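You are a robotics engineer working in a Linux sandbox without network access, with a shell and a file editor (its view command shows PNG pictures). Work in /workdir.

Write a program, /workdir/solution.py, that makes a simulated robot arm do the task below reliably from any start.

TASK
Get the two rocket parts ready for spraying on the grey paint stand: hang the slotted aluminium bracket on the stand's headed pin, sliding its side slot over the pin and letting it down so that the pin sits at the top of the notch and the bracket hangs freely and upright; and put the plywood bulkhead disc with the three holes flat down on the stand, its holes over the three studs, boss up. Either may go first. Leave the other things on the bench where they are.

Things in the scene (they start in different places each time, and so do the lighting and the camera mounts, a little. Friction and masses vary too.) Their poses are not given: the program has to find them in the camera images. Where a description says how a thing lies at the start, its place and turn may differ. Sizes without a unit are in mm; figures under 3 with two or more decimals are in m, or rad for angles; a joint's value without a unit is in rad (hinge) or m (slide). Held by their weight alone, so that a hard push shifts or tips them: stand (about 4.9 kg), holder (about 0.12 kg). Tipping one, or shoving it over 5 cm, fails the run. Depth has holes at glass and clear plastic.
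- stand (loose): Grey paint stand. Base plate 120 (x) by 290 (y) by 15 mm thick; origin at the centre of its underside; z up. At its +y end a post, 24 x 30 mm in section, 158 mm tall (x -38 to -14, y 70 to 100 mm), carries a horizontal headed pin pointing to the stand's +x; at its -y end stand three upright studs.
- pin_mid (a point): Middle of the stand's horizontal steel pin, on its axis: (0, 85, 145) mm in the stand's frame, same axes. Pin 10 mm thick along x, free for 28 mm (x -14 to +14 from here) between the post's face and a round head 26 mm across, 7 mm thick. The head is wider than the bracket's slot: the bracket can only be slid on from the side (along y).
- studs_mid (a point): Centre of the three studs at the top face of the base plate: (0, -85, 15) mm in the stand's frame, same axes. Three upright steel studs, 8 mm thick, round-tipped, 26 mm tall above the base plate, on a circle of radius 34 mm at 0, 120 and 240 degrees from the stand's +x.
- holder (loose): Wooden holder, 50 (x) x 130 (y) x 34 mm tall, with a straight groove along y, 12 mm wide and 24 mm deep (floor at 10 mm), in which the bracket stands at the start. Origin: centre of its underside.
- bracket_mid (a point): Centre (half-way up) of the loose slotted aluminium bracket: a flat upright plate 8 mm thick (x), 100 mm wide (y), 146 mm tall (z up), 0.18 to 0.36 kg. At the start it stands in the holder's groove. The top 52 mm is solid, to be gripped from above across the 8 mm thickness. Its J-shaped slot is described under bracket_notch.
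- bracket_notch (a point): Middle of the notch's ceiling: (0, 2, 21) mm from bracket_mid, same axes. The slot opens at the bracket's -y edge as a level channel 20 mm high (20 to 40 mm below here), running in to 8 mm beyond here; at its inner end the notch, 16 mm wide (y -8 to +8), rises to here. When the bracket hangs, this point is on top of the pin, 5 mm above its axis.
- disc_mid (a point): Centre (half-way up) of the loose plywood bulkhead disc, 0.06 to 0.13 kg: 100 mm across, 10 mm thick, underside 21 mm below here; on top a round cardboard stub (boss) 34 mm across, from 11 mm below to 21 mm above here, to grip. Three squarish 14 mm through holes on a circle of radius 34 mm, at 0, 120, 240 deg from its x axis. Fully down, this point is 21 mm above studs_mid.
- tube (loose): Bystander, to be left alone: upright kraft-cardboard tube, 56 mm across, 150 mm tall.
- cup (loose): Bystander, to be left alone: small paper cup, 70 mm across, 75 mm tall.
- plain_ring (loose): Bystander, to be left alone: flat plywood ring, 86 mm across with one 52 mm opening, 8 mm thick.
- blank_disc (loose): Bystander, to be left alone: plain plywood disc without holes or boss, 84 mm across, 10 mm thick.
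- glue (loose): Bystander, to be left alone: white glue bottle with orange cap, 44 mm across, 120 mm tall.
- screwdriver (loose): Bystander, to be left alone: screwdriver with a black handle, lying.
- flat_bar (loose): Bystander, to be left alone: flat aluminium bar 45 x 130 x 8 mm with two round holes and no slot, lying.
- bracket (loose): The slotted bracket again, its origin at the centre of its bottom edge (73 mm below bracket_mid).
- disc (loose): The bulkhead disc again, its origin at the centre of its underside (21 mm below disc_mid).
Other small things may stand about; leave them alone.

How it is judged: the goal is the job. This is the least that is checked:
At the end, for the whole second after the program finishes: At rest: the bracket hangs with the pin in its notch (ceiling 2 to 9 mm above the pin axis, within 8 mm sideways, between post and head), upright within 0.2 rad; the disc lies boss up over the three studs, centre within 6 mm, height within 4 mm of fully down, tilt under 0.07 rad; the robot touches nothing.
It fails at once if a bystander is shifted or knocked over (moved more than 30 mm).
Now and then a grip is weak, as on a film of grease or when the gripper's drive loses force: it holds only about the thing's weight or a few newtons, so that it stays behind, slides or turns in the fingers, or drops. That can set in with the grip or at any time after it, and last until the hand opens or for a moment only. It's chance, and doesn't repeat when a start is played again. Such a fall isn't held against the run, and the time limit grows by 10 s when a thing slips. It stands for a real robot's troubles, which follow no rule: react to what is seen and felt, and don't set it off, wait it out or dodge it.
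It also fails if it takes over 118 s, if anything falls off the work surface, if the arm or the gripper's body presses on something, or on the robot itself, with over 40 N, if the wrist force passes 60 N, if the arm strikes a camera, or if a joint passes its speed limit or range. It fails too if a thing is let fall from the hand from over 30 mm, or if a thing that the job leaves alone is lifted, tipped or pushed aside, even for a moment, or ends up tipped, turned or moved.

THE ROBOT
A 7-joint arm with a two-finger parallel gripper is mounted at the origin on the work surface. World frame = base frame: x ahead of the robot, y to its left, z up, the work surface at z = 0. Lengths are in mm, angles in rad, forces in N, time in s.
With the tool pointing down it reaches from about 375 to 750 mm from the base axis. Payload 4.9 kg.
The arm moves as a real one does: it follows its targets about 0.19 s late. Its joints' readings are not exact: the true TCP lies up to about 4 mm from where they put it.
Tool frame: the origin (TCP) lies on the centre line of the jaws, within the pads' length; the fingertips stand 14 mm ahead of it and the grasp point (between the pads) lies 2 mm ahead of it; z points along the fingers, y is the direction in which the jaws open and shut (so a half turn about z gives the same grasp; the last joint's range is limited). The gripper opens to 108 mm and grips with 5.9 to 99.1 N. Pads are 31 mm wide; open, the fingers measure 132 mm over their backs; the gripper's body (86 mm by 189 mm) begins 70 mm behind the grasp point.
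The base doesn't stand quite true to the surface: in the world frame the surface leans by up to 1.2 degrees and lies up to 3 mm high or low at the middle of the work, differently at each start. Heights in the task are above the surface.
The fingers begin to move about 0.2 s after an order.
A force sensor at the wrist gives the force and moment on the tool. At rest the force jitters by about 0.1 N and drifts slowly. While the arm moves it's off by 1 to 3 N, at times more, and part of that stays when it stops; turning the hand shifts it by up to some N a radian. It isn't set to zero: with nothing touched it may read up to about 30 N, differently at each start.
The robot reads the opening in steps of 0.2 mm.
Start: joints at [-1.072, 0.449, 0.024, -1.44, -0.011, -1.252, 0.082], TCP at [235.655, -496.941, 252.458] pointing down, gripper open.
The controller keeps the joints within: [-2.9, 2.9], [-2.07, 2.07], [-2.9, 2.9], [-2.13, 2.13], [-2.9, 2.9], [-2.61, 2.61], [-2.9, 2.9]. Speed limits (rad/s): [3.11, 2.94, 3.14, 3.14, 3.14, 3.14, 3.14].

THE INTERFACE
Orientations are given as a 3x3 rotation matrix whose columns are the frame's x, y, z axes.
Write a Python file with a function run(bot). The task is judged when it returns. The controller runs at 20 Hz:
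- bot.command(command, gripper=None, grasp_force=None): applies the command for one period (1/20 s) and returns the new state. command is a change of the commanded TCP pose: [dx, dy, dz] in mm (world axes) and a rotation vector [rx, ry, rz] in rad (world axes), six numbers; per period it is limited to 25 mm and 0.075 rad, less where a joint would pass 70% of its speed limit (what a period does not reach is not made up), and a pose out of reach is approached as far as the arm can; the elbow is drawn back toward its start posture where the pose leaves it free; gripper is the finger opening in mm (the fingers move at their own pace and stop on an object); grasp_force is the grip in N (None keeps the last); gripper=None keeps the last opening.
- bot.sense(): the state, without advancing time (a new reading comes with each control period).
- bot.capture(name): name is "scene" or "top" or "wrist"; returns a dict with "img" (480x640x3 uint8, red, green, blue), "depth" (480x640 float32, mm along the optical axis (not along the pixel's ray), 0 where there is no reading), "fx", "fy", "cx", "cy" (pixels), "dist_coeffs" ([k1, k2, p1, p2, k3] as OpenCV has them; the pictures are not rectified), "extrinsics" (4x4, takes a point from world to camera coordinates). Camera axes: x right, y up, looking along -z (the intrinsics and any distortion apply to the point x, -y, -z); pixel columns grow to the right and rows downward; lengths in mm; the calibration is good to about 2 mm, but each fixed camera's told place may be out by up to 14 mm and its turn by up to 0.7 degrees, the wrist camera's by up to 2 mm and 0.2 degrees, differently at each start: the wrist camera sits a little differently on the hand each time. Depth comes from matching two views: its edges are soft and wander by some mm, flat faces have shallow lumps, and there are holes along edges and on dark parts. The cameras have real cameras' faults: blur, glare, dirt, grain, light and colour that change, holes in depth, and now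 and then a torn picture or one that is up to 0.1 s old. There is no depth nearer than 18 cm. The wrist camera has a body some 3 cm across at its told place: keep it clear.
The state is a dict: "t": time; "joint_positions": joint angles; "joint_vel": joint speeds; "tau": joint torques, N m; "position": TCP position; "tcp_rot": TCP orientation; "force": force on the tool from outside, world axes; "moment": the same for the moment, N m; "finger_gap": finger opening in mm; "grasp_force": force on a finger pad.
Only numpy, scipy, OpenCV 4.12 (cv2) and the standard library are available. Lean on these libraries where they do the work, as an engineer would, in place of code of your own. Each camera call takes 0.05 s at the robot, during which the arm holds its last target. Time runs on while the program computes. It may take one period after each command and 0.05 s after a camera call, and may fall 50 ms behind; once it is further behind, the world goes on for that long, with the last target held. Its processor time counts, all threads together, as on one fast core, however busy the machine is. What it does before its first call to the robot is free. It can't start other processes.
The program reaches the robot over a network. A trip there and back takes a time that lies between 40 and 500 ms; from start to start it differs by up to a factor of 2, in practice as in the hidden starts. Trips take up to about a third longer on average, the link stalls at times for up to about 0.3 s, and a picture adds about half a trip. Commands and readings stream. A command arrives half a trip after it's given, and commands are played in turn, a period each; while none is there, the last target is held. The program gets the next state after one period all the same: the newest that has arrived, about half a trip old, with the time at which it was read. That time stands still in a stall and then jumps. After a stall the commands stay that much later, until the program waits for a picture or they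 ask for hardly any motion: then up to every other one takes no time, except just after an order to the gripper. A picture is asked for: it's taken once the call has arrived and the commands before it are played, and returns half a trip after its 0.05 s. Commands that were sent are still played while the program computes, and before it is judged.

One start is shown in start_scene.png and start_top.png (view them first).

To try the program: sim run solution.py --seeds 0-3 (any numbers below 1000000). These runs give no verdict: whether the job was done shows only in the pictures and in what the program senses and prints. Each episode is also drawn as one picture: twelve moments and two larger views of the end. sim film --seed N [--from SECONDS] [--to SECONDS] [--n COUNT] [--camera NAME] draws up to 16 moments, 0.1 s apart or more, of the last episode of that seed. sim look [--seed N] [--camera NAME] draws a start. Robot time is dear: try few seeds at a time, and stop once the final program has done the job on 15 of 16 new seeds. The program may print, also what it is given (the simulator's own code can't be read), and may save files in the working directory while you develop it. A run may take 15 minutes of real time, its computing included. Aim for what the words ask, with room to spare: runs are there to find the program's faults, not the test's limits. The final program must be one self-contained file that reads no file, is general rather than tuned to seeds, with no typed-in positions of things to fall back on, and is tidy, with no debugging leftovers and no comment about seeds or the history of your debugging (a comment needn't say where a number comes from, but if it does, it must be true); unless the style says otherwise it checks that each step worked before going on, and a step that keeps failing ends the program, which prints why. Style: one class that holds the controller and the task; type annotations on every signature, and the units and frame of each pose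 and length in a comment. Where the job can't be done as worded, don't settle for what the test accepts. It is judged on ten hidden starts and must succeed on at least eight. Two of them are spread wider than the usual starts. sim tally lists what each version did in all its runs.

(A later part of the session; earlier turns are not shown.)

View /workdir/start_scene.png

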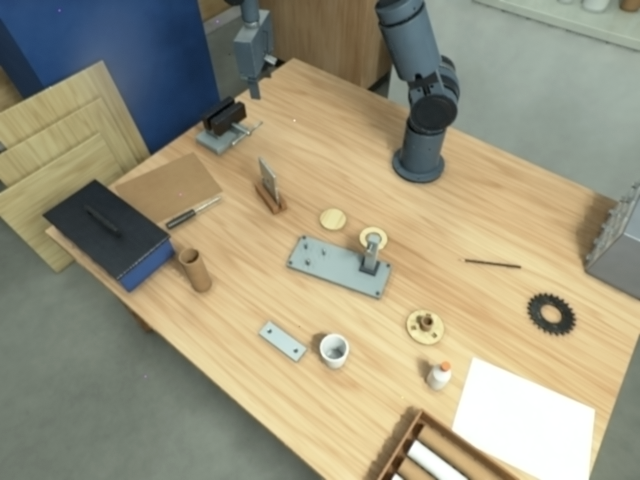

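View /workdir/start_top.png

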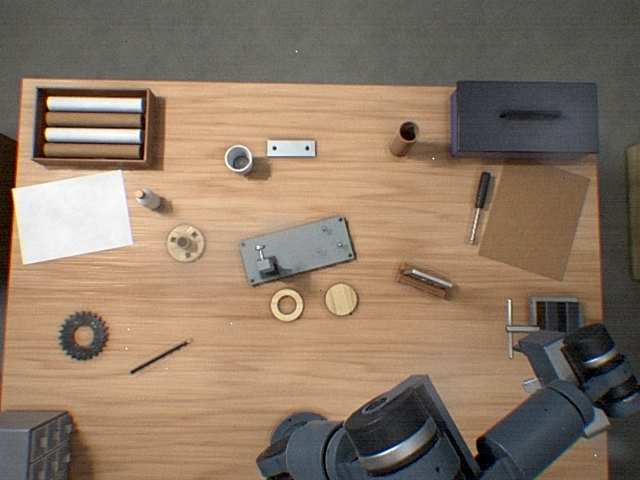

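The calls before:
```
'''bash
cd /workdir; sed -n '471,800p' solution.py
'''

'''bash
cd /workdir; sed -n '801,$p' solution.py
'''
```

```text

def best_matches(heights: Array, relief: Shape, reach: float, yaws: Array, allowed: Array) -> list[Array]:
    """The three places (world x, y in mm, yaw) among the allowed cells of a bench map at which a
    relief, reach (mm) in radius, fits best."""
    half = int(reach / CELL)
    x, y = np.mgrid[-half:half + 1, -half:half + 1] * CELL
    costs = []
    for yaw in yaws:
        template = relief(x * np.cos(yaw) + y * np.sin(yaw), y * np.cos(yaw) - x * np.sin(yaw))
        matters = np.isfinite(template)
        template = cv2.GaussianBlur(np.nan_to_num(template), (0, 0), 0.8) * matters
        costs.append((correlate(heights ** 2, matters) - 2 * correlate(heights, template)) / np.sum(template ** 2))
    cost, which = np.where(allowed, np.min(costs, axis=0), 1e6), np.argmin(costs, axis=0)
    places = []
    for _ in range(3):
        i, j = np.unravel_index(cost.argmin(), cost.shape)
        places.append(np.r_[MAP_ORIGIN + CELL * np.array([i, j]), yaws[which[i, j]]])
        cv2.circle(cost, (int(j), int(i)), 15, 1e6, -1)
    return places


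def find_boss(picture: Picture) -> Optional[Array]:
    """Rough pose (world) of a disc in the picture, by its boss standing above a flat face."""
    bench = picture["bench"]
    points = apply(inv(bench), picture["points"][::2, ::2][~blind(picture)[::2, ::2]])
    points = points[(points[:, 2] > -10) & (points[:, 2] < 110)]
    if len(points) < 1000:
        return None
    cell, origin = 2.5, np.median(points[:, :2], axis=0) - 350
    heights = height_map(points, origin, cell, (280, 280))
    radius = np.hypot(*np.mgrid[-20:21, -20:21]) * cell
    wall, face = (radius > 11) & (radius < 16), (radius > 24) & (radius < 46)
    (wall_mean, wall_square), (face_mean, face_square) = ((correlate(heights, ring / ring.sum()),
                                                           correlate(heights ** 2, ring / ring.sum())) for ring in (wall, face))
    cost = (wall_mean - face_mean - 26) ** 2 + wall_square - wall_mean ** 2 + face_square - face_mean ** 2
    cost[face_mean < DISC_TOP / 2] = np.inf
    index = np.unravel_index(cost.argmin(), cost.shape)
    if cost[index] > 190:
        return None
    return bench @ pose((*(origin + cell * np.array(index)), face_mean[index] - DISC_TOP))


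def flat_patches(points: Array) -> list[Array]:
    """Poses, z up along the normal, of the largest flat patches among points (mm), in their frame."""
    tree, patches = cKDTree(points), []
    for seed in thin(points, 60):
        close = points[tree.query_ball_point(seed, 22)]
        if len(close) < 30:
            continue
        normal = np.linalg.svd(close - close.mean(axis=0), full_matrices=False)[2][2]
        normal = normal * np.sign(normal[2])
        if normal[2] > 0.12:
            patch = pose(close.mean(axis=0), pitch=np.arctan2(normal[0], normal[2]), roll=-np.arcsin(normal[1]))
            around = points[tree.query_ball_point(seed, 90)]
            patch = fit_plane(around, patch, (3, 2, 2))
            patches.append((np.sum(np.abs(apply(inv(patch), around)[:, 2]) < 2), patch))
    distinct: list[Array] = []
    for _, patch in sorted(patches, key=lambda entry: -entry[0]):
        if all(np.linalg.norm(patch[:3, 3] - other[:3, 3]) > 70 for other in distinct):
            distinct.append(patch)
    return distinct[:4]


def measure_lying_bracket(picture: Picture, stand: Array) -> Optional[Array]:
    """Pose (world) of a bracket that lies or leans anywhere in the picture; stand is in world."""
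    points = picture["points"][picture["valid"]]
    x, y, z = apply(inv(stand), points).T
    on_stand = ((plate_outline(x, y) < 3) & (z < PLATE_TOP + 3.5)) | (post_outline(x, y) < 2)
    points = points[(z > 4.5) & (z < 170) & ~on_stand]
    if len(points) < 2000:
        return None
    cell = 4.0
    u, v = np.mgrid[-24:25, -24:25] * cell
    templates = []
    for side in (1, -1):
        for yaw in np.arange(-np.pi, np.pi, 0.13):
            across, along = side * (u * np.cos(yaw) + v * np.sin(yaw)), v * np.cos(yaw) - u * np.sin(yaw) + BRACKET_TOP / 2
            outline = bracket_outline(across, along)
            solid, rim, slot = outline < -2, (outline > 3) & (outline < 9), (slot_outline(across, along) < -3) & (across > -50)
            templates.append((side, yaw, solid / solid.sum() - 0.5 * rim / rim.sum() - 0.3 * slot / slot.sum()))
    best: tuple[float, Array, int] = (0.0, stand, 1)
    for patch in flat_patches(thin(points, 12000)):
        local = apply(inv(patch), points)
        local = local[np.abs(local[:, 2]) < 2.5]
        covered = (np.histogram2d(local[:, 0], local[:, 1], 72, [[-36.5 * cell, 35.5 * cell]] * 2)[0] > 0).astype(np.float32)
        for side, yaw, template in templates:
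            _, score, _, (j, i) = cv2.minMaxLoc(correlate(covered, template))
            if score > best[0]:
                best = (score, patch @ pose(((i - 36) * cell, (j - 36) * cell, 0), yaw), side)
    score, face, side = best
    if score < 0.55:
        return None

    def outline_on_face(across: Array, along: Array) -> Array:
        return bracket_outline(side * across, along + BRACKET_TOP / 2)

    x, y, z = apply(inv(face).astype(np.float32), picture["points"]).transpose(2, 0, 1)
    outline = outline_on_face(x, y)
    face = fit_plane(picture["points"][(outline < -8) & picture["valid"]], face, (3, 2, 1.5))
    edges = edge_rays(picture, face, -4, 0, grown((outline < 9) & (np.abs(z) < 3), 4) & ~grown(z > 5, 3) & ~blind(picture))
    if edges.shape[1] < 100:
        return None
    place = fit_outline(outline_on_face, edges, np.zeros(3))[0]
    axes = pose((0, -BRACKET_TOP / 2, -4))
    axes[:3, :3] = [[0, side, 0], [0, 0, 1], [side, 0, 0]]
    return face @ pose((*place[:2], 0), place[2]) @ axes


# ---------------------------------------------------------------- the job

class PaintStandJob:
    """The arm's controller and the two steps of the task."""

    PERIOD = 0.05
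    EYE = np.array([74.0, 20.0, -176.0])  # wrist camera, for aiming it (mm, tool frame)
    SIGHT = np.array([-0.04, 0.0, 1.0])  # middle of its view past the fingers (tool frame)
    SHOULDER = np.array([0.0, 0.0, 293.0])  # mm, world
    WRIST = np.array([0.0, 0.0, -340.0])  # mm, tool frame
    UPPER_ARM, FOREARM = 460.0, 365.0  # mm
    WRIST_RANGE = (420.0, 805.0)  # from the shoulder, with the elbow within its limits (mm)
    MAX_TWIST = 2.5  # of the hand against the arm, within the last joint's range (rad)
    MAX_BEND = 2.0  # of the hand against the forearm, short of touching it (rad)
    CLEAR_HEIGHT = 245.0  # TCP height at which the empty hand clears everything (mm, bench)
    DISC_HEIGHT = 275.0  # the same with the disc in hand (mm, bench)
    BRACKET_HEIGHT = 310.0  # the same with the bracket in hand (mm, bench)
    BESIDE_PIN = -78.0  # y of the pin (mm, bracket frame) with the bracket clear of the post
    BRACKET_GRIP = 50.0
    EDGE_GRIP = 90.0  # across the width of a fallen bracket
    DISC_GRIP = 35.0
    SLIDING_GRIP = 25.0  # lets a bracket that meets the pin turn before the stand is pushed
    YIELDING_GRIP = 11.0  # lets a part that meets something slide before the wrist is overloaded
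    CONTACT = 5.0  # change of wrist force that means a touch (N)
    ATTEMPTS = 7

    def __init__(self, bot: Any) -> None:
        self.bot = bot
        self.state = bot.sense()
        self.target = self.tool()  # commanded TCP pose (world)
        self.bench = np.eye(4)  # bench pose (world)
        self.stand = np.eye(4)  # stand pose (world)
        self.sightings: dict[str, list[Array]] = {}  # likely places by name (world x, y in mm, yaw)
        self.obstacles = np.zeros((0, 3))  # points on and in what stands on the bench (mm, bench)
        self.picture: Picture = {}  # the latest from the wrist camera
        self.free_force = np.array(self.state["force"])  # wrist reading with nothing touched (N, world)
        self.forces = deque([self.free_force], maxlen=2)  # the latest wrist readings (N, world)
        self.grip_force = 0.0  # ordered
        self.grip_width = 0.0  # of the part being held (mm)

    # -------- controller

    def tool(self) -> Array:
        """Measured TCP pose (world)."""
        tool = pose(self.state["position"])
        tool[:3, :3] = self.state["tcp_rot"]
        return tool

    def log(self, text: str) -> None:
        print(f"{self.state['t']:6.1f} s  {text}")

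    def step(self, target: Array, **gripper: float) -> None:
        """Command a TCP pose (world) for one period."""
        turn = Rotation.from_matrix(target[:3, :3] @ self.target[:3, :3].T).as_rotvec()
        self.state = self.bot.command(np.r_[target[:3, 3] - self.target[:3, 3], turn], **gripper)
        self.target = target
        self.forces.append(np.array(self.state["force"]))

    def wait(self, done: Callable[[], bool], seconds: float) -> bool:
        """Hold still until done() or for so many seconds; whether it came true."""
        for _ in range(round(seconds / self.PERIOD)):
            if done():
                return True
            self.step(self.target)
        return done()

    def lag(self) -> float:
        """Distance (mm) of the measured TCP from the commanded one, a turn counting 50 mm a radian."""
        error = inv(self.target) @ self.tool()
        return max(float(np.linalg.norm(error[:3, 3])), 50 * Rotation.from_matrix(error[:3, :3]).magnitude())

    def settle(self, tolerance: float = 1.0) -> None:
        """Wait until the arm is within tolerance (mm) of its target, making up for any shortfall."""
        if not self.wait(lambda: self.lag() < tolerance, 2.0) and self.lag() > 2.5:
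            goal, self.target = self.target, self.tool()
            if np.linalg.norm(self.state["force"] - self.free_force) > 3 * self.CONTACT:
                raise RuntimeError(f"something is in the arm's way at {goal[:3, 3].round()}")
            self.glide(goal)
            if not self.wait(lambda: self.lag() < 2.5, 2.0):
                raise RuntimeError(f"the arm can't reach {goal[:3, 3].round()}")

    def glide(self, goal: Array, acceleration: float = 1300.0, stop: Callable[[], bool] = lambda: False) -> bool:
        """Move smoothly to a TCP pose (world), round the base rather than past it and without
        winding up the wrist. acceleration is in mm/s^2. False if stop() cut it short."""
        ends = (self.target, goal)
        polar = np.array([[np.hypot(*end[:2, 3]), azimuth(end), end[2, 3], azimuth(end) + self.twist(end)] for end in ends])
        tilts = [Rotation.from_euler("z", -yaw) * Rotation.from_matrix(end[:3, :3]) for yaw, end in zip(polar[:, 3], ends)]
        change, lean = polar[1] - polar[0], (tilts[1] * tilts[0].inv()).as_rotvec()
        distance = np.linalg.norm(change[:3] * [1, polar[:, 0].max(), 1]) + np.linalg.norm(np.cross(lean, self.WRIST))
        angle = np.hypot(change[3], np.linalg.norm(lean))
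        seconds = max(1.875 * distance / 450, np.sqrt(5.8 * distance / acceleration), 1.875 * angle / 1.35, np.sqrt(angle), 0.2)
        count = int(np.ceil(seconds / self.PERIOD))
        for phase in np.arange(1, count + 1) / count:
            share = phase ** 3 * (10 - 15 * phase + 6 * phase ** 2)
            radius, bearing, height, yaw = polar[0] + share * change
            target = pose((radius * np.cos(bearing), radius * np.sin(bearing), height), yaw)
            target[:3, :3] = target[:3, :3] @ (Rotation.from_rotvec(share * lean) * tilts[0]).as_matrix()
            self.step(target)
            if stop():
                return False
        return True

    def feel(self, goal: Array, speed: float) -> Optional[Array]:
        """From rest, move straight to the position of a TCP pose (world) at speed (mm/s). Returns
        None on arriving untouched, or else the TCP pose (world) at which a touch was felt."""
        start, at_rest = self.target, np.array(self.state["force"])
        way = goal[:3, 3] - start[:3, 3]

        def touched() -> bool:
            return all(np.linalg.norm(force - at_rest) > self.CONTACT for force in self.forces)

        count = int(np.ceil(np.linalg.norm(way) / speed / self.PERIOD))
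        for share in np.arange(1, count + 1) / count:
            self.step(shifted(start, share * way))
            if touched():
                break
        self.wait(lambda: touched() or self.lag() < 1.0, 1.5)
        return self.tool() if touched() else None

    def height(self, tool: Array) -> float:
        """Height (mm) of a world pose above the bench."""
        return float(apply(inv(self.bench), tool[:3, 3])[2])

    def raised(self, tool: Array, height: float) -> Array:
        """The world pose, lifted as needed to be at least height (mm) above the bench."""
        return shifted(tool, (0, 0, max(0.0, height - self.height(tool))))

    def travel(self, goal: Array, height: float, carrying: bool = False) -> bool:
        """Go up to height (mm, bench), across, and down to a TCP pose (world). False, and stopping
        there, if what is being carried is lost."""
        ends = (self.target, goal)
        lifted = [self.within_reach(self.raised(end, height)) if self.height(end) < height - 1 else end for end in ends]
        for waypoint in (*lifted, goal):
            if np.abs(waypoint - self.target).max() > 1e-6:
                if not self.glide(waypoint, 900.0 if carrying else 1300.0, lambda: carrying and not self.holding()):
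                    return False
        return True

    @staticmethod
    def twist(tool: Array) -> float:
        """Turn (rad) of the hand against the arm at a TCP pose (world)."""
        return float(wrap(np.arctan2(tool[1, 0] + tool[0, 1], tool[0, 0] - tool[1, 1]) - azimuth(tool)))

    def reachable(self, tool: Array) -> bool:
        """Whether the arm can comfortably take a TCP pose (world), elbow up."""
        wrist = apply(tool, self.WRIST) - self.SHOULDER
        stretch, radius = np.linalg.norm(wrist), np.hypot(*wrist[:2])
        if not self.WRIST_RANGE[0] < stretch < self.WRIST_RANGE[1]:
            return False
        dip = np.arccos((self.FOREARM ** 2 + stretch ** 2 - self.UPPER_ARM ** 2) / (2 * self.FOREARM * stretch))
        slope = np.arctan2(wrist[2], radius) - dip
        bend = np.arccos(np.r_[np.cos(slope) * wrist[:2] / radius, np.sin(slope)] @ tool[:3, 2])
        return bool(bend < self.MAX_BEND and abs(self.twist(tool)) < self.MAX_TWIST)

    def clearance(self, tool: Array) -> float:
        """Least distance (mm) from the hand's body and camera, at a TCP pose (world), to an obstacle."""
        points = apply(inv(tool) @ self.bench, self.obstacles)
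        points = points[np.abs(points).max(axis=1) < 400]
        blocks = (((0, 0, -134), (43, 95, 66)), (self.EYE, (22, 22, 22)), ((0, 0, -300), (70, 70, 100)))  # centre, half size
        return min(np.linalg.norm(np.maximum(np.abs(points - centre) - half, 0), axis=1).min(initial=100.0)
                   for centre, half in blocks)

    def roomiest(self, tools: list[Array]) -> Array:
        """Of some TCP poses (world), the one with room around it that needs least turning."""
        def merit(tool: Array) -> float:
            turning = abs(self.twist(tool) - self.twist(self.target))
            return min(self.clearance(tool), 32.0) - 4 * turning - 100 * (not self.reachable(tool))

        return max(tools, key=merit)

    def open(self, opening: float) -> None:
        """Open the fingers to at least opening (mm) and wait for them."""
        self.step(self.target, gripper=opening)
        self.wait(lambda: self.state["finger_gap"] > opening - 3, 2.5)

    def squeeze(self, force: float) -> None:
        self.grip_force = force
        self.step(self.target, gripper=0.0, grasp_force=force)

    def holding(self) -> bool:
        return bool(abs(self.state["finger_gap"] - self.grip_width) < 4)

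    def firm(self) -> bool:
        return self.holding() and self.state["grasp_force"] > 0.75 * self.grip_force

    def grip(self, width: float, force: float) -> bool:
        """Shut the fingers on a part width (mm) across; whether they hold it with the force ordered."""
        self.grip_width = width
        self.squeeze(force)
        self.wait(lambda: self.state["finger_gap"] < width - 4 or (self.holding() and self.state["grasp_force"] > 1), 2.5)
        return self.wait(self.firm, 0.4)

    def aim(self, spot: Array, turn: Array, distance: float) -> Array:
        """TCP pose (world), turned as the world pose turn, at which the wrist camera sees a spot
        (mm, world) from a distance (mm)."""
        tool = turn.copy()
        tool[:3, 3] = spot - turn[:3, :3] @ (self.EYE + distance * self.SIGHT)
        return tool

    def within_reach(self, tool: Array, along: Optional[Array] = None) -> Array:
        """The TCP pose (world), moved toward or away from the base as far as the arm needs: straight
        so, or along a given direction (world)."""
        wrist = apply(tool, self.WRIST) - self.SHOULDER
        radius = np.hypot(*wrist[:2])
        outward = np.r_[wrist[:2] / radius, 0]
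        along = outward if along is None or abs(along @ outward) < 0.4 else along
        limits = np.sqrt(np.maximum((np.array(self.WRIST_RANGE) + [5, -5]) ** 2 - wrist[2] ** 2, 250.0 ** 2))
        return shifted(tool, along * (np.clip(radius, *limits) - radius) / (along @ outward))

    def view_from(self, tool: Array) -> Picture:
        """Take the empty hand to about a TCP pose (world), high enough and within reach, and look."""
        self.travel(self.within_reach(self.raised(tool, self.CLEAR_HEIGHT)), self.CLEAR_HEIGHT)
        return self.look()

    def look(self) -> Picture:
        """A wrist picture taken at rest, with the bench pose (world) that it shows as "bench"."""
        self.wait(lambda: False, 0.3)
        for _ in range(3):
            shot = self.bot.capture("wrist")
            self.state = self.bot.sense()
            if self.lag() < 2.5:
                break
```

```text
            self.settle()
        self.free_force = np.array(self.state["force"])
        self.picture = unproject(shot)
        self.picture["bench"] = self.bench = fit_bench(self.picture, self.bench)
        return self.picture

    # -------- finding things

    def survey(self) -> None:
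        """Find the things roughly, and map the obstacles, with the two fixed cameras."""
        clouds = []
        for name in ("scene", "top"):
            picture = unproject(self.bot.capture(name))
            self.bench = fit_bench(picture, np.eye(4))
            points = picture["points"][picture["valid"]]
            points[:, 2] = apply(inv(self.bench), points)[:, 2]
            clouds.append(points[(points[:, 2] > -30) & (points[:, 2] < 230)])
        scene, top = (bench_map(cloud, 30)[30:140, 40:-40] for cloud in clouds)
        agreement = cv2.matchTemplate(top, scene[10:-10, 10:-10], cv2.TM_CCOEFF_NORMED)
        clouds[0][:, :2] += CELL * (np.array(np.unravel_index(agreement.argmax(), agreement.shape)) - 10)
        points = np.vstack(clouds)

        x, y = MAP_ORIGIN[:, None, None] + CELL * np.indices(MAP_SIZE)
        within_reach = (np.hypot(x, y) > 330) & (np.hypot(x, y) < 830)
        low, high = bench_map(points, 45), bench_map(points, 80)
        tall = grown(bench_map(points[points[:, 2] > 90], 230) > 90, 2)
        stands = best_matches(low, stand_relief, 180, np.arange(-np.pi, np.pi, 0.15), within_reach)
        off_stand = outline_error(plate_outline, np.dstack([x, y])[None], stands[0]) > 10
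        self.sightings = {
            "stand": stands,
            "bracket": best_matches(high, holder_relief, 92, np.arange(-np.pi / 2, np.pi / 2, 0.15), within_reach & tall & off_stand),
            "disc": best_matches(low, disc_relief, 64, np.zeros(1), within_reach)}

        columns = []
        for level in range(50, 211, 20):
            above = points[points[:, 2] > level, :2]
            counts = np.histogram2d(*above.T, MAP_SIZE, np.c_[MAP_ORIGIN, MAP_ORIGIN + CELL * np.array(MAP_SIZE)] - CELL / 2)[0]
            solid = (counts > 0) & (cv2.boxFilter(counts, -1, (3, 3), normalize=False) >= 8)
            columns.append(np.c_[x[solid], y[solid], np.full(solid.sum(), level + 15.0)])
        self.obstacles = np.vstack(columns)

    def on_bench(self, place: Array, height: float = 0.0) -> Array:
        """World pose of a place (x, y in mm, yaw), height (mm) above the bench."""
        return self.bench @ pose((*place[:2], height), place[2])

    def correct_map(self, rough: Array, measured: Array) -> None:
        """Shift the obstacles and sightings by a thing's measured pose less its rough one (world)."""
        offset = np.r_[(measured - rough)[:2, 3], 0]
        self.obstacles = self.obstacles + offset
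        self.sightings = {name: [place + offset for place in places] for name, places in self.sightings.items()}

    def find_stand(self) -> None:
        """Measure the stand, looking down on the whole of it."""
        for place in self.sightings["stand"]:
            guess = self.on_bench(place)
            turn = tool_down(yaw=azimuth(guess) + wrap(2 * (place[2] - azimuth(guess))) / 2)
            for distance in (470, 520):
                picture = self.view_from(self.aim(guess[:3, 3], turn, distance))
                stand = measure_stand(picture, guess)
                for option in [] if stand is None else [stand, stand @ pose(yaw=np.pi)]:
                    if measure_pin(picture, option) is not None:
                        self.stand = option
                        self.correct_map(guess, option)
                        return
        raise RuntimeError("the stand is not to be found")

    def search(self, spot: Array, finder: Callable[[Picture], Optional[Array]]) -> Optional[Array]:
        """Look from high up for a part that fell near a spot (mm, world), until the finder gives its
        pose (world)."""
        self.travel(self.raised(self.target, self.CLEAR_HEIGHT), 0.0)
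        self.step(self.target, gripper=108.0)
        bearing, radius = np.arctan2(spot[1], spot[0]), np.hypot(*spot[:2])
        side = 1.0 if self.twist(self.target) > 0 else -1.0
        for aside in (0, 200, -200):
            direction = bearing + aside / radius
            middle = self.on_bench(np.array([radius * np.cos(direction), radius * np.sin(direction), 0]))[:3, 3]
            found = finder(self.view_from(self.aim(middle, tool_down(yaw=direction + side * np.pi / 2), 600)))
            if found is not None:
                return found
        return None

    # -------- the bracket

    def bracket_grasp(self, bracket: Array) -> Array:
        """TCP pose (world) for gripping an upright bracket (world pose) over its centre of mass.
        The hand leans so that the camera sees one edge: the slotted one if the wrist turns that far."""
        grasps = [bracket @ tool_down((0, NOTCH_Y, BRACKET_TOP - 18), yaw, pitch=0.35) for yaw in (-np.pi / 2, np.pi / 2)]
        return next((grasp for grasp in grasps if abs(self.twist(grasp)) < self.MAX_TWIST), grasps[1])

    def inspect_bracket(self, guess: Array) -> Optional[Array]:
        """Look at the face of an upright bracket near a guess (world); its pose (world) if it's there."""
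        yaw = azimuth(guess) + np.clip(self.twist(self.bracket_grasp(guess)), -1.8, 1.8)
        outward = guess[:3, 1] * np.sign(np.cos(heading(guess) - azimuth(guess)))  # axis that swings the hand's tip outward
        views, height = [], self.height(guess)
        for lean in (0.5, 0.4, -0.4, 0.3):
            turn = tool_down((0, 0, 0), yaw, 0.15)
            turn[:3, :3] = Rotation.from_rotvec(-lean * outward).as_matrix() @ turn[:3, :3]
            views.append(self.raised(self.aim(apply(guess, np.array([0, 0, 90.0])), turn, 350), self.CLEAR_HEIGHT + 15))
        for _ in range(2):
            picture = self.view_from(next((view for view in views if self.reachable(view)), views[-1]))
            base = self.bench @ pose((*guess[:2, 3], height), heading(guess))
            bracket = measure_upright_bracket(picture, base)
            if bracket is not None:
                return max((bracket, bracket @ pose(yaw=np.pi)), key=lambda option: slot_evidence(picture, option))
        return None

    def find_bracket(self) -> Array:
        """Pose (world) of the bracket in its holder."""
        for place in self.sightings["bracket"]:
            guess = self.on_bench(place, GROOVE_FLOOR)
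            bracket = self.inspect_bracket(guess)
            if bracket is not None:
                local = apply(inv(bracket) @ self.bench, self.obstacles)
                self.obstacles = self.obstacles[box(local[:, 0], local[:, 1], 20, 62) > 0]
                return bracket
        raise RuntimeError("the bracket is not to be found")

    def grip_bracket(self, bracket: Array) -> Optional[Array]:
        """Grip an upright bracket (world pose). Returns its pose in the tool frame."""
        grasp = self.bracket_grasp(bracket)
        self.step(self.target, gripper=36.0)
        self.travel(shifted(grasp, bracket[:3, 2] * 45), self.CLEAR_HEIGHT - 30)
        self.glide(grasp, 500.0)
        self.settle(1.5)
        for _ in range(3):
            if self.grip(8.0, self.BRACKET_GRIP):
                return inv(grasp) @ bracket
            self.log("no firm grip on the bracket")
            self.open(30.0)
        self.glide(shifted(self.target, bracket[:3, 2] * 55))
        return None

    def lift_bracket(self, bracket: Array) -> Optional[Array]:
        """Take the bracket from where it stands (world pose). Returns its pose in the tool frame,
        or None if it stayed behind or had to be put back."""
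        expected = self.grip_bracket(bracket)
        if expected is None:
            return None
        grasp = self.target
        self.glide(shifted(grasp, bracket[:3, 2] * 55), 500.0)
        picture = self.look()
        if not self.holding():
            self.log("the bracket stayed behind")
            return None
        held = measure_held_bracket(picture, self.tool(), expected)
        held = expected if held is None else held
        slid = float(-apply(inv(expected), held[:3, 3])[2])
        if self.firm() and slid < 5:
            return held
        self.log(f"the grip on the bracket is weak, it slid {slid:.0f} mm: putting it back")
        self.squeeze(self.YIELDING_GRIP)
        self.feel(shifted(grasp, bracket[:3, 2] * max(slid + 1, 1)), 40.0)
        self.open(36.0)
        self.glide(shifted(grasp, bracket[:3, 2] * 55))
        return None

    def hanger(self, turn: float, y: float, z: float) -> Array:
        """Pose (world) of the bracket, turned against the stand by turn (rad), with the pin's axis
        at y, z (mm, bracket frame)."""
        return self.stand @ pose(PIN, turn) @ pose((0, -y, -z))

    def hanging_turn(self, held: Array) -> float:
        """Which way round (rad) to hang the bracket (held: its pose in the tool frame). It comes from
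        beyond the stand's end if there is room and reach for that, or else from over the plate."""
        local = apply(inv(self.stand) @ self.bench, self.obstacles)
        room = not np.any(box(local[:, 0], local[:, 1] - 185, 28, 48) < 0)
        reach = [all(self.reachable(self.hanger(turn, y, CHANNEL_MID) @ inv(held)) for y in (self.BESIDE_PIN, 0.0))
                 for turn in (0.0, np.pi)]
        return 0.0 if room and (reach[0] or not reach[1]) else np.pi

    def hang_bracket(self, held: Array, turn: float) -> None:
        """Carry the bracket (held: its pose in the tool frame) to the pin, slide it on, turned by
        turn (rad) against the stand, and let it down. Ends early if it is lost on the way."""
        for attempt in range(4):
            view = self.aim(apply(self.stand, PIN - [110, 0, 0]), self.hanger(turn, 0, 0) @ inv(held), 320)
            if not self.travel(self.within_reach(self.raised(view, self.BRACKET_HEIGHT)), self.BRACKET_HEIGHT, carrying=True):
                return
            picture = self.look()
            if not self.holding():
                return
            moved = measure_stand(picture, self.stand) if attempt else None  # a miss may have pushed it
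            stand = measure_pin(picture, self.stand if moved is None else moved)
            measured = measure_held_bracket(picture, self.tool(), held)
            if stand is None or (measured is None and attempt == 0):
                self.log("the pin or the bracket in the hand can't be made out")
                continue
            self.stand, held = stand, held if measured is None else measured
            beside, entered, inside = (self.hanger(turn, y, CHANNEL_MID) @ inv(held)
                                       for y in (self.BESIDE_PIN, -47.0, NOTCH_Y))
            above = self.within_reach(self.raised(beside, self.BRACKET_HEIGHT), stand[:3, 0])
            if not (self.travel(above, 0.0, carrying=True) and self.travel(beside, 0.0, carrying=True)):
                return
            self.squeeze(self.SLIDING_GRIP)
            self.settle()
            slid_on = self.holding() and self.feel(entered, 35.0) is None and self.feel(inside, 45.0) is None
            if not self.holding() or (slid_on and self.let_down(held, turn)):
                return
            self.log("the bracket met the pin too soon: backing out")
            self.glide(shifted(self.target, stand[:3, 2] * (self.height(inside) - self.height(self.target))))
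            self.glide(beside, 300.0)
            self.squeeze(self.BRACKET_GRIP)
            self.glide(above, 900.0)
        raise RuntimeError("the bracket does not go onto the pin")

    def let_down(self, held: Array, turn: float) -> bool:
        """Lower the notch over the pin and let go; held and turn are as in hang_bracket(). False,
        still holding on, if the bracket catches before the pin is in the notch."""
        seated = self.hanger(turn, NOTCH_Y, NOTCH_CEILING - 5) @ inv(held)
        self.squeeze(self.YIELDING_GRIP)
        touch = self.feel(seated, 20.0)
        if touch is not None and self.height(touch) - self.height(seated) > 10:
            return False
        self.open(30.0)
        self.glide(shifted(self.target, self.stand[:3, 2] * 60))
        return True

    def hangs_well(self, bracket: Array) -> bool:
        """Whether a bracket (world pose) hangs free and upright with the pin at the top of its notch."""
        notch = apply(inv(self.stand) @ bracket, np.array([0, NOTCH_Y, NOTCH_CEILING])) - PIN
        tilt = tilt_between(bracket, self.stand)
        self.log(f"the notch's ceiling is at {notch.round(1)} mm from the pin, the bracket's tilt {tilt:.2f} rad")
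        return bool(abs(notch[0]) < 9 and abs(notch[1]) < 6 and 1 < notch[2] < 9 and tilt < 0.14)

    def reseat_bracket(self, bracket: Array, turn: float) -> None:
        """Lift a bracket that hangs badly (world pose), square it up and let it down again."""
        held = self.grip_bracket(bracket)
        if held is not None:
            # Its centre of mass hangs under the pin, which places it better than the picture does.
            aside = apply(inv(self.stand) @ bracket, BRACKET_MASS_CENTRE)[1] - PIN[1]
            held = inv(self.target) @ shifted(bracket, -np.clip(aside, -5, 5) * self.stand[:3, 1])
            self.squeeze(self.YIELDING_GRIP)
            self.glide(self.hanger(turn, NOTCH_Y, CHANNEL_MID + 2) @ inv(held), 100.0)
            self.settle(2.0)
            if not self.let_down(held, turn):
                raise RuntimeError("the bracket's notch does not go over the pin")

    def edge_grasp(self, bracket: Array) -> Array:
        """TCP pose (world) across the width of a lying bracket (world pose), leaning toward its top
        edge, with room for the fingers in the latest picture."""
        up = np.sign(bracket[2, 0])
        face = bracket.copy()  # x across the bracket, y toward its top edge, z up
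        face[:3, :3] = bracket[:3, [1, 2, 0]] * [up, 1, up]
        points = self.picture["points"][::2, ::2][self.picture["valid"][::2, ::2]]
        slope = float(np.arcsin(face[2, 1]))
        tries = [(0.35, 95.0), (0.35, 120.0), (0.15, 95.0), (0.15, 120.0)]  # lean from the face's normal (rad), place along it (mm)
        if slope > 0.4:
            tries = [(slope + extra, along) for along in (120.0, 132.0) for extra in (0.0, -0.25, 0.25)] + tries
        for lean, along in tries:
            # On the bench, the fingertips' lowest corner just clears the plane of the underside.
            height = 0.0 if slope > 0.4 else 14 * np.cos(lean) + 15.5 * np.sin(lean) - 2.3
            for way in (-1, 1):
                grasp = face @ tool_down((0, along, height), way * np.pi / 2, way * lean)
                x, y, z = apply(inv(grasp), points).T
                in_the_way = (np.abs(x) < 17) & (np.abs(y) > 55) & (np.abs(y) < 70) & (z < 13) & (z > -100)
                if in_the_way.sum() < 10 and self.reachable(grasp) and self.clearance(grasp) > 8:
                    return grasp
        raise RuntimeError("the fallen bracket lies where the fingers can't get at it")

    def standing_place(self, bracket: Array, held: Array) -> Array:
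        """TCP pose (world) at which a bracket, held by its edges (held: its pose in the tool frame),
        stands on free bench near where it now lies (world pose)."""
        points = self.picture["points"][::3, ::3][self.picture["valid"][::3, ::3]]
        points = apply(inv(self.bench), points[bracket_distance(apply(inv(bracket), points)) > 6])
        taken = cKDTree(np.vstack([points[(points[:, 2] > 4) & (points[:, 2] < 170)], self.obstacles])[:, :2])
        middle = apply(inv(self.bench) @ bracket, np.array([0, 0, BRACKET_TOP / 2]))[:2]
        spots = middle + np.mgrid[-120:121, -120:121][:, ::20, ::20].reshape(2, -1).T
        spots = spots[taken.query(spots, k=3)[0][:, 2] > 58]
        for spot in spots[np.argsort(np.linalg.norm(spots - middle, axis=1))]:
            tools = [self.on_bench(np.r_[spot, np.arctan2(spot[1], spot[0]) + turn]) @ inv(held)
                     for turn in (-2.0, -1.6, -1.2, 1.2, 1.6, 2.0)]
            tool = self.roomiest(tools)
            if self.reachable(tool) and self.clearance(tool) > 20:
                return tool
        raise RuntimeError("there is no room to stand the fallen bracket up")

    def stand_bracket_up(self, spot: Array) -> Optional[Array]:
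        """Find the bracket that fell near a spot (mm, world), take it by its edges and stand it on the
        bench. Returns its pose (world) there, or None if it has fallen again."""
        bracket = self.search(spot, lambda picture: measure_lying_bracket(picture, self.stand))
        if bracket is not None:
            turn = tool_down(yaw=azimuth(bracket) + self.twist(self.edge_grasp(bracket)))
            normal = bracket[:3, 0] * np.sign(bracket[2, 0])
            turn[:3, :3] = Rotation.from_rotvec(0.25 * np.cross([0, 0, 1], normal)).as_matrix() @ turn[:3, :3]
            middle = apply(bracket, np.array([0, 0, BRACKET_TOP / 2]))
            bracket = measure_lying_bracket(self.view_from(self.aim(middle, turn, 420)), self.stand)
        if bracket is None:
            raise RuntimeError("the fallen bracket is not to be found lying")
        grasp = self.edge_grasp(bracket)
        held = inv(grasp) @ bracket
        standing = self.standing_place(bracket, held)
        back = -grasp[:3, 2]
        self.travel(shifted(grasp, 55 * back), self.CLEAR_HEIGHT)
        self.glide(shifted(grasp, (12 if self.height(grasp) < 45 else 45) * back), 500.0)
        self.settle()
        if self.feel(shifted(grasp, 4 * back), 20.0) is None:
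            self.feel(grasp, 15.0)
            if self.grip(98.5, self.EDGE_GRIP) and self.travel(shifted(standing, (0, 0, 8)), self.BRACKET_HEIGHT - 30, carrying=True):
                self.squeeze(self.YIELDING_GRIP)
                self.settle()
                self.feel(shifted(standing, (0, 0, -2)), 10.0)
                self.open(108.0)
                self.glide(self.target @ pose((0, 0, -55)), 400.0)
                return self.inspect_bracket(standing @ held)
        self.step(self.target, gripper=108.0)
        return None

    def do_bracket(self) -> None:
        """Hang the bracket, picking it up anew wherever a weak grip leaves it."""
        bracket: Optional[Array] = self.find_bracket()
        turn, spot = 0.0, bracket[:3, 3]  # spot: where it was last known to be (mm, world)
        for _ in range(self.ATTEMPTS):
            if bracket is None:
                self.log("the bracket has fallen")
                bracket = self.stand_bracket_up(spot)
                spot = self.tool()[:3, 3] if bracket is None else bracket[:3, 3]
                continue
            if self.height(bracket) > 45:  # only on the pin is it that high
                self.reseat_bracket(bracket, turn)
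            else:
                held = self.lift_bracket(bracket)
                if held is None:
                    bracket = self.inspect_bracket(bracket)
                    continue
                turn = self.hanging_turn(held)
                self.hang_bracket(held, turn)
            spot, bracket = self.tool()[:3, 3], None
            if np.linalg.norm((spot - apply(self.stand, PIN))[:2]) < 60:
                bracket = self.inspect_bracket(self.hanger(turn, NOTCH_Y, NOTCH_CEILING - 5))
            if bracket is not None and self.hangs_well(bracket):
                outline = np.array([(0, y, z) for y in range(-50, 51, 10) for z in range(6, 147, 20)], float)
                self.obstacles = np.vstack([self.obstacles, apply(inv(self.bench) @ bracket, outline)])
                return
        raise RuntimeError("the bracket can't be hung")

    # -------- the disc

    def disc_grasp(self, disc: Array) -> Array:
        """TCP pose (world) on the boss of a disc (world pose), turned to keep the hand clear. The
        fingertips stay higher than the studs will stand out of the seated disc."""
        return self.roomiest([disc @ tool_down((0, 0, STUD_HEIGHT + 17), yaw) for yaw in np.arange(-np.pi, np.pi, 0.2)])

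    def inspect_disc(self, guess: Optional[Array]) -> Optional[Array]:
        """Look for the disc around a guess (world), if there is one; its pose (world) if it's there."""
        for _ in range(2):
            if guess is None:
                break
            picture = self.view_from(self.aim(guess[:3, 3], tool_down(yaw=heading(self.disc_grasp(guess))), 410))
            guess = find_boss(picture)
            disc = None if guess is None else measure_disc(picture, guess)
            if disc is not None:
                return disc
        return None

    def find_disc(self) -> Array:
        """Pose (world) of the disc, from the survey's sightings."""
        for place in self.sightings["disc"]:
            disc = self.inspect_disc(self.on_bench(place))
            if disc is not None:
                return disc
        raise RuntimeError("the disc is not to be found boss up")

    def lift_disc(self, disc: Array) -> Optional[Array]:
        """Pick up the disc (world pose). Returns its pose in the tool frame, or None if it stayed."""
        grasp = self.disc_grasp(disc)
        self.step(self.target, gripper=62.0)
        self.travel(shifted(grasp, disc[:3, 2] * 45), self.height(self.target))
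        self.glide(grasp, 500.0)
        self.settle(1.5)
        for _ in range(3):
            if self.grip(34.0, self.DISC_GRIP):
                self.glide(shifted(grasp, disc[:3, 2] * (STUD_HEIGHT + 2)), 500.0)
                self.settle(3.0)
                if self.firm():
                    return inv(grasp) @ disc
                if not self.holding():
                    self.log("the disc stayed behind")
                    break
                self.feel(shifted(grasp, disc[:3, 2] * 2), 40.0)
            self.log("no firm grip on the disc")
            self.open(62.0)
        self.open(62.0)
        return None

    def over_studs(self, third: int, height: float) -> Array:
        """Pose (world) of the disc height (mm) above its seat, in one of its three fitting turns."""
        return self.stand @ pose(STUDS + [0, 0, height], third * THIRD)

    def studs_view(self, seat: Array) -> Array:
        """TCP pose (world), turned as seat (world), from which the studs' end of the plate shows past
        the rim of the disc in the hand."""
        spot = apply(self.stand, STUDS - [0, 35, 0]) - 30 * seat[:3, 0]
        return self.raised(self.aim(spot, seat, 430), self.DISC_HEIGHT)

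    def place_disc(self, held: Array) -> bool:
        """Carry the disc (held: its pose in the tool frame) to the studs, thread it on and let go.
        False if it is lost on the way."""
        for _ in range(3):
            seats = [self.over_studs(third, 0) @ inv(held) for third in range(3)]
            seat = self.roomiest([seat for seat in seats if self.reachable(self.studs_view(seat))] or seats)
            if not self.travel(self.within_reach(self.studs_view(seat)), self.DISC_HEIGHT, carrying=True):
                return False
            picture = self.look()
            if not self.holding():
                return False
            stand, disc = measure_stand(picture, self.stand), measure_disc(picture, self.tool() @ held)
            if stand is None or disc is None:
                self.log("the stand or the disc in the hand can't be made out")
                continue
            self.stand, held = stand, inv(self.tool()) @ disc
            seat = max((self.over_studs(third, 0) @ inv(held) for third in range(3)), key=lambda option: option[:3, 0] @ seat[:3, 0])
            above, entered, down = (shifted(seat, stand[:3, 2] * height) for height in (STUD_HEIGHT + 5, STUD_HEIGHT - 7, 1))
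            if not self.travel(above, self.height(self.target), carrying=True):
                return False
            self.squeeze(self.YIELDING_GRIP)
            self.settle()
            if self.feel(entered, 15.0) is None:
                self.feel(down, 25.0)
                self.open(50.0)
                self.glide(shifted(seat, stand[:3, 2] * 60))
                return True
            self.log("the disc met the studs' tips: trying again")
            self.glide(shifted(above, stand[:3, 2] * 10))
            self.squeeze(self.DISC_GRIP)
        raise RuntimeError("the disc does not go over the studs")

    def do_disc(self) -> None:
        disc: Optional[Array] = self.find_disc()
        for _ in range(self.ATTEMPTS):
            held = self.lift_disc(disc)
            placed = held is not None and self.place_disc(held)
            spot = self.tool()[:3, 3]
            disc = self.inspect_disc(disc if held is None else self.over_studs(0, 0) if placed else None)
            if disc is None:
                self.log("the disc has fallen")
                disc = self.search(spot, lambda picture: self.inspect_disc(find_boss(picture)))
            if disc is None:
                raise RuntimeError("the fallen disc is not to be found boss up")
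            stand = measure_stand(self.picture, self.stand)
            self.stand = self.stand if stand is None else stand
            offset = apply(inv(self.stand), disc[:3, 3]) - STUDS
            if np.hypot(*offset[:2]) < 6 and abs(offset[2]) < 3 and tilt_between(disc, self.stand) < 0.06:
                self.log(f"the disc is seated, {offset.round(1)} from the middle of the studs")
                return
        raise RuntimeError("the disc can't be seated")

    def run(self) -> None:
        """The bracket goes first, so that it has come to rest by the end."""
        try:
            self.survey()
            self.find_stand()
            self.do_bracket()
            self.do_disc()
        except RuntimeError as reason:
            self.log(f"giving up: {reason}")


def run(bot: Any) -> None:
    cv2.setNumThreads(1)
    PaintStandJob(bot).run()
```

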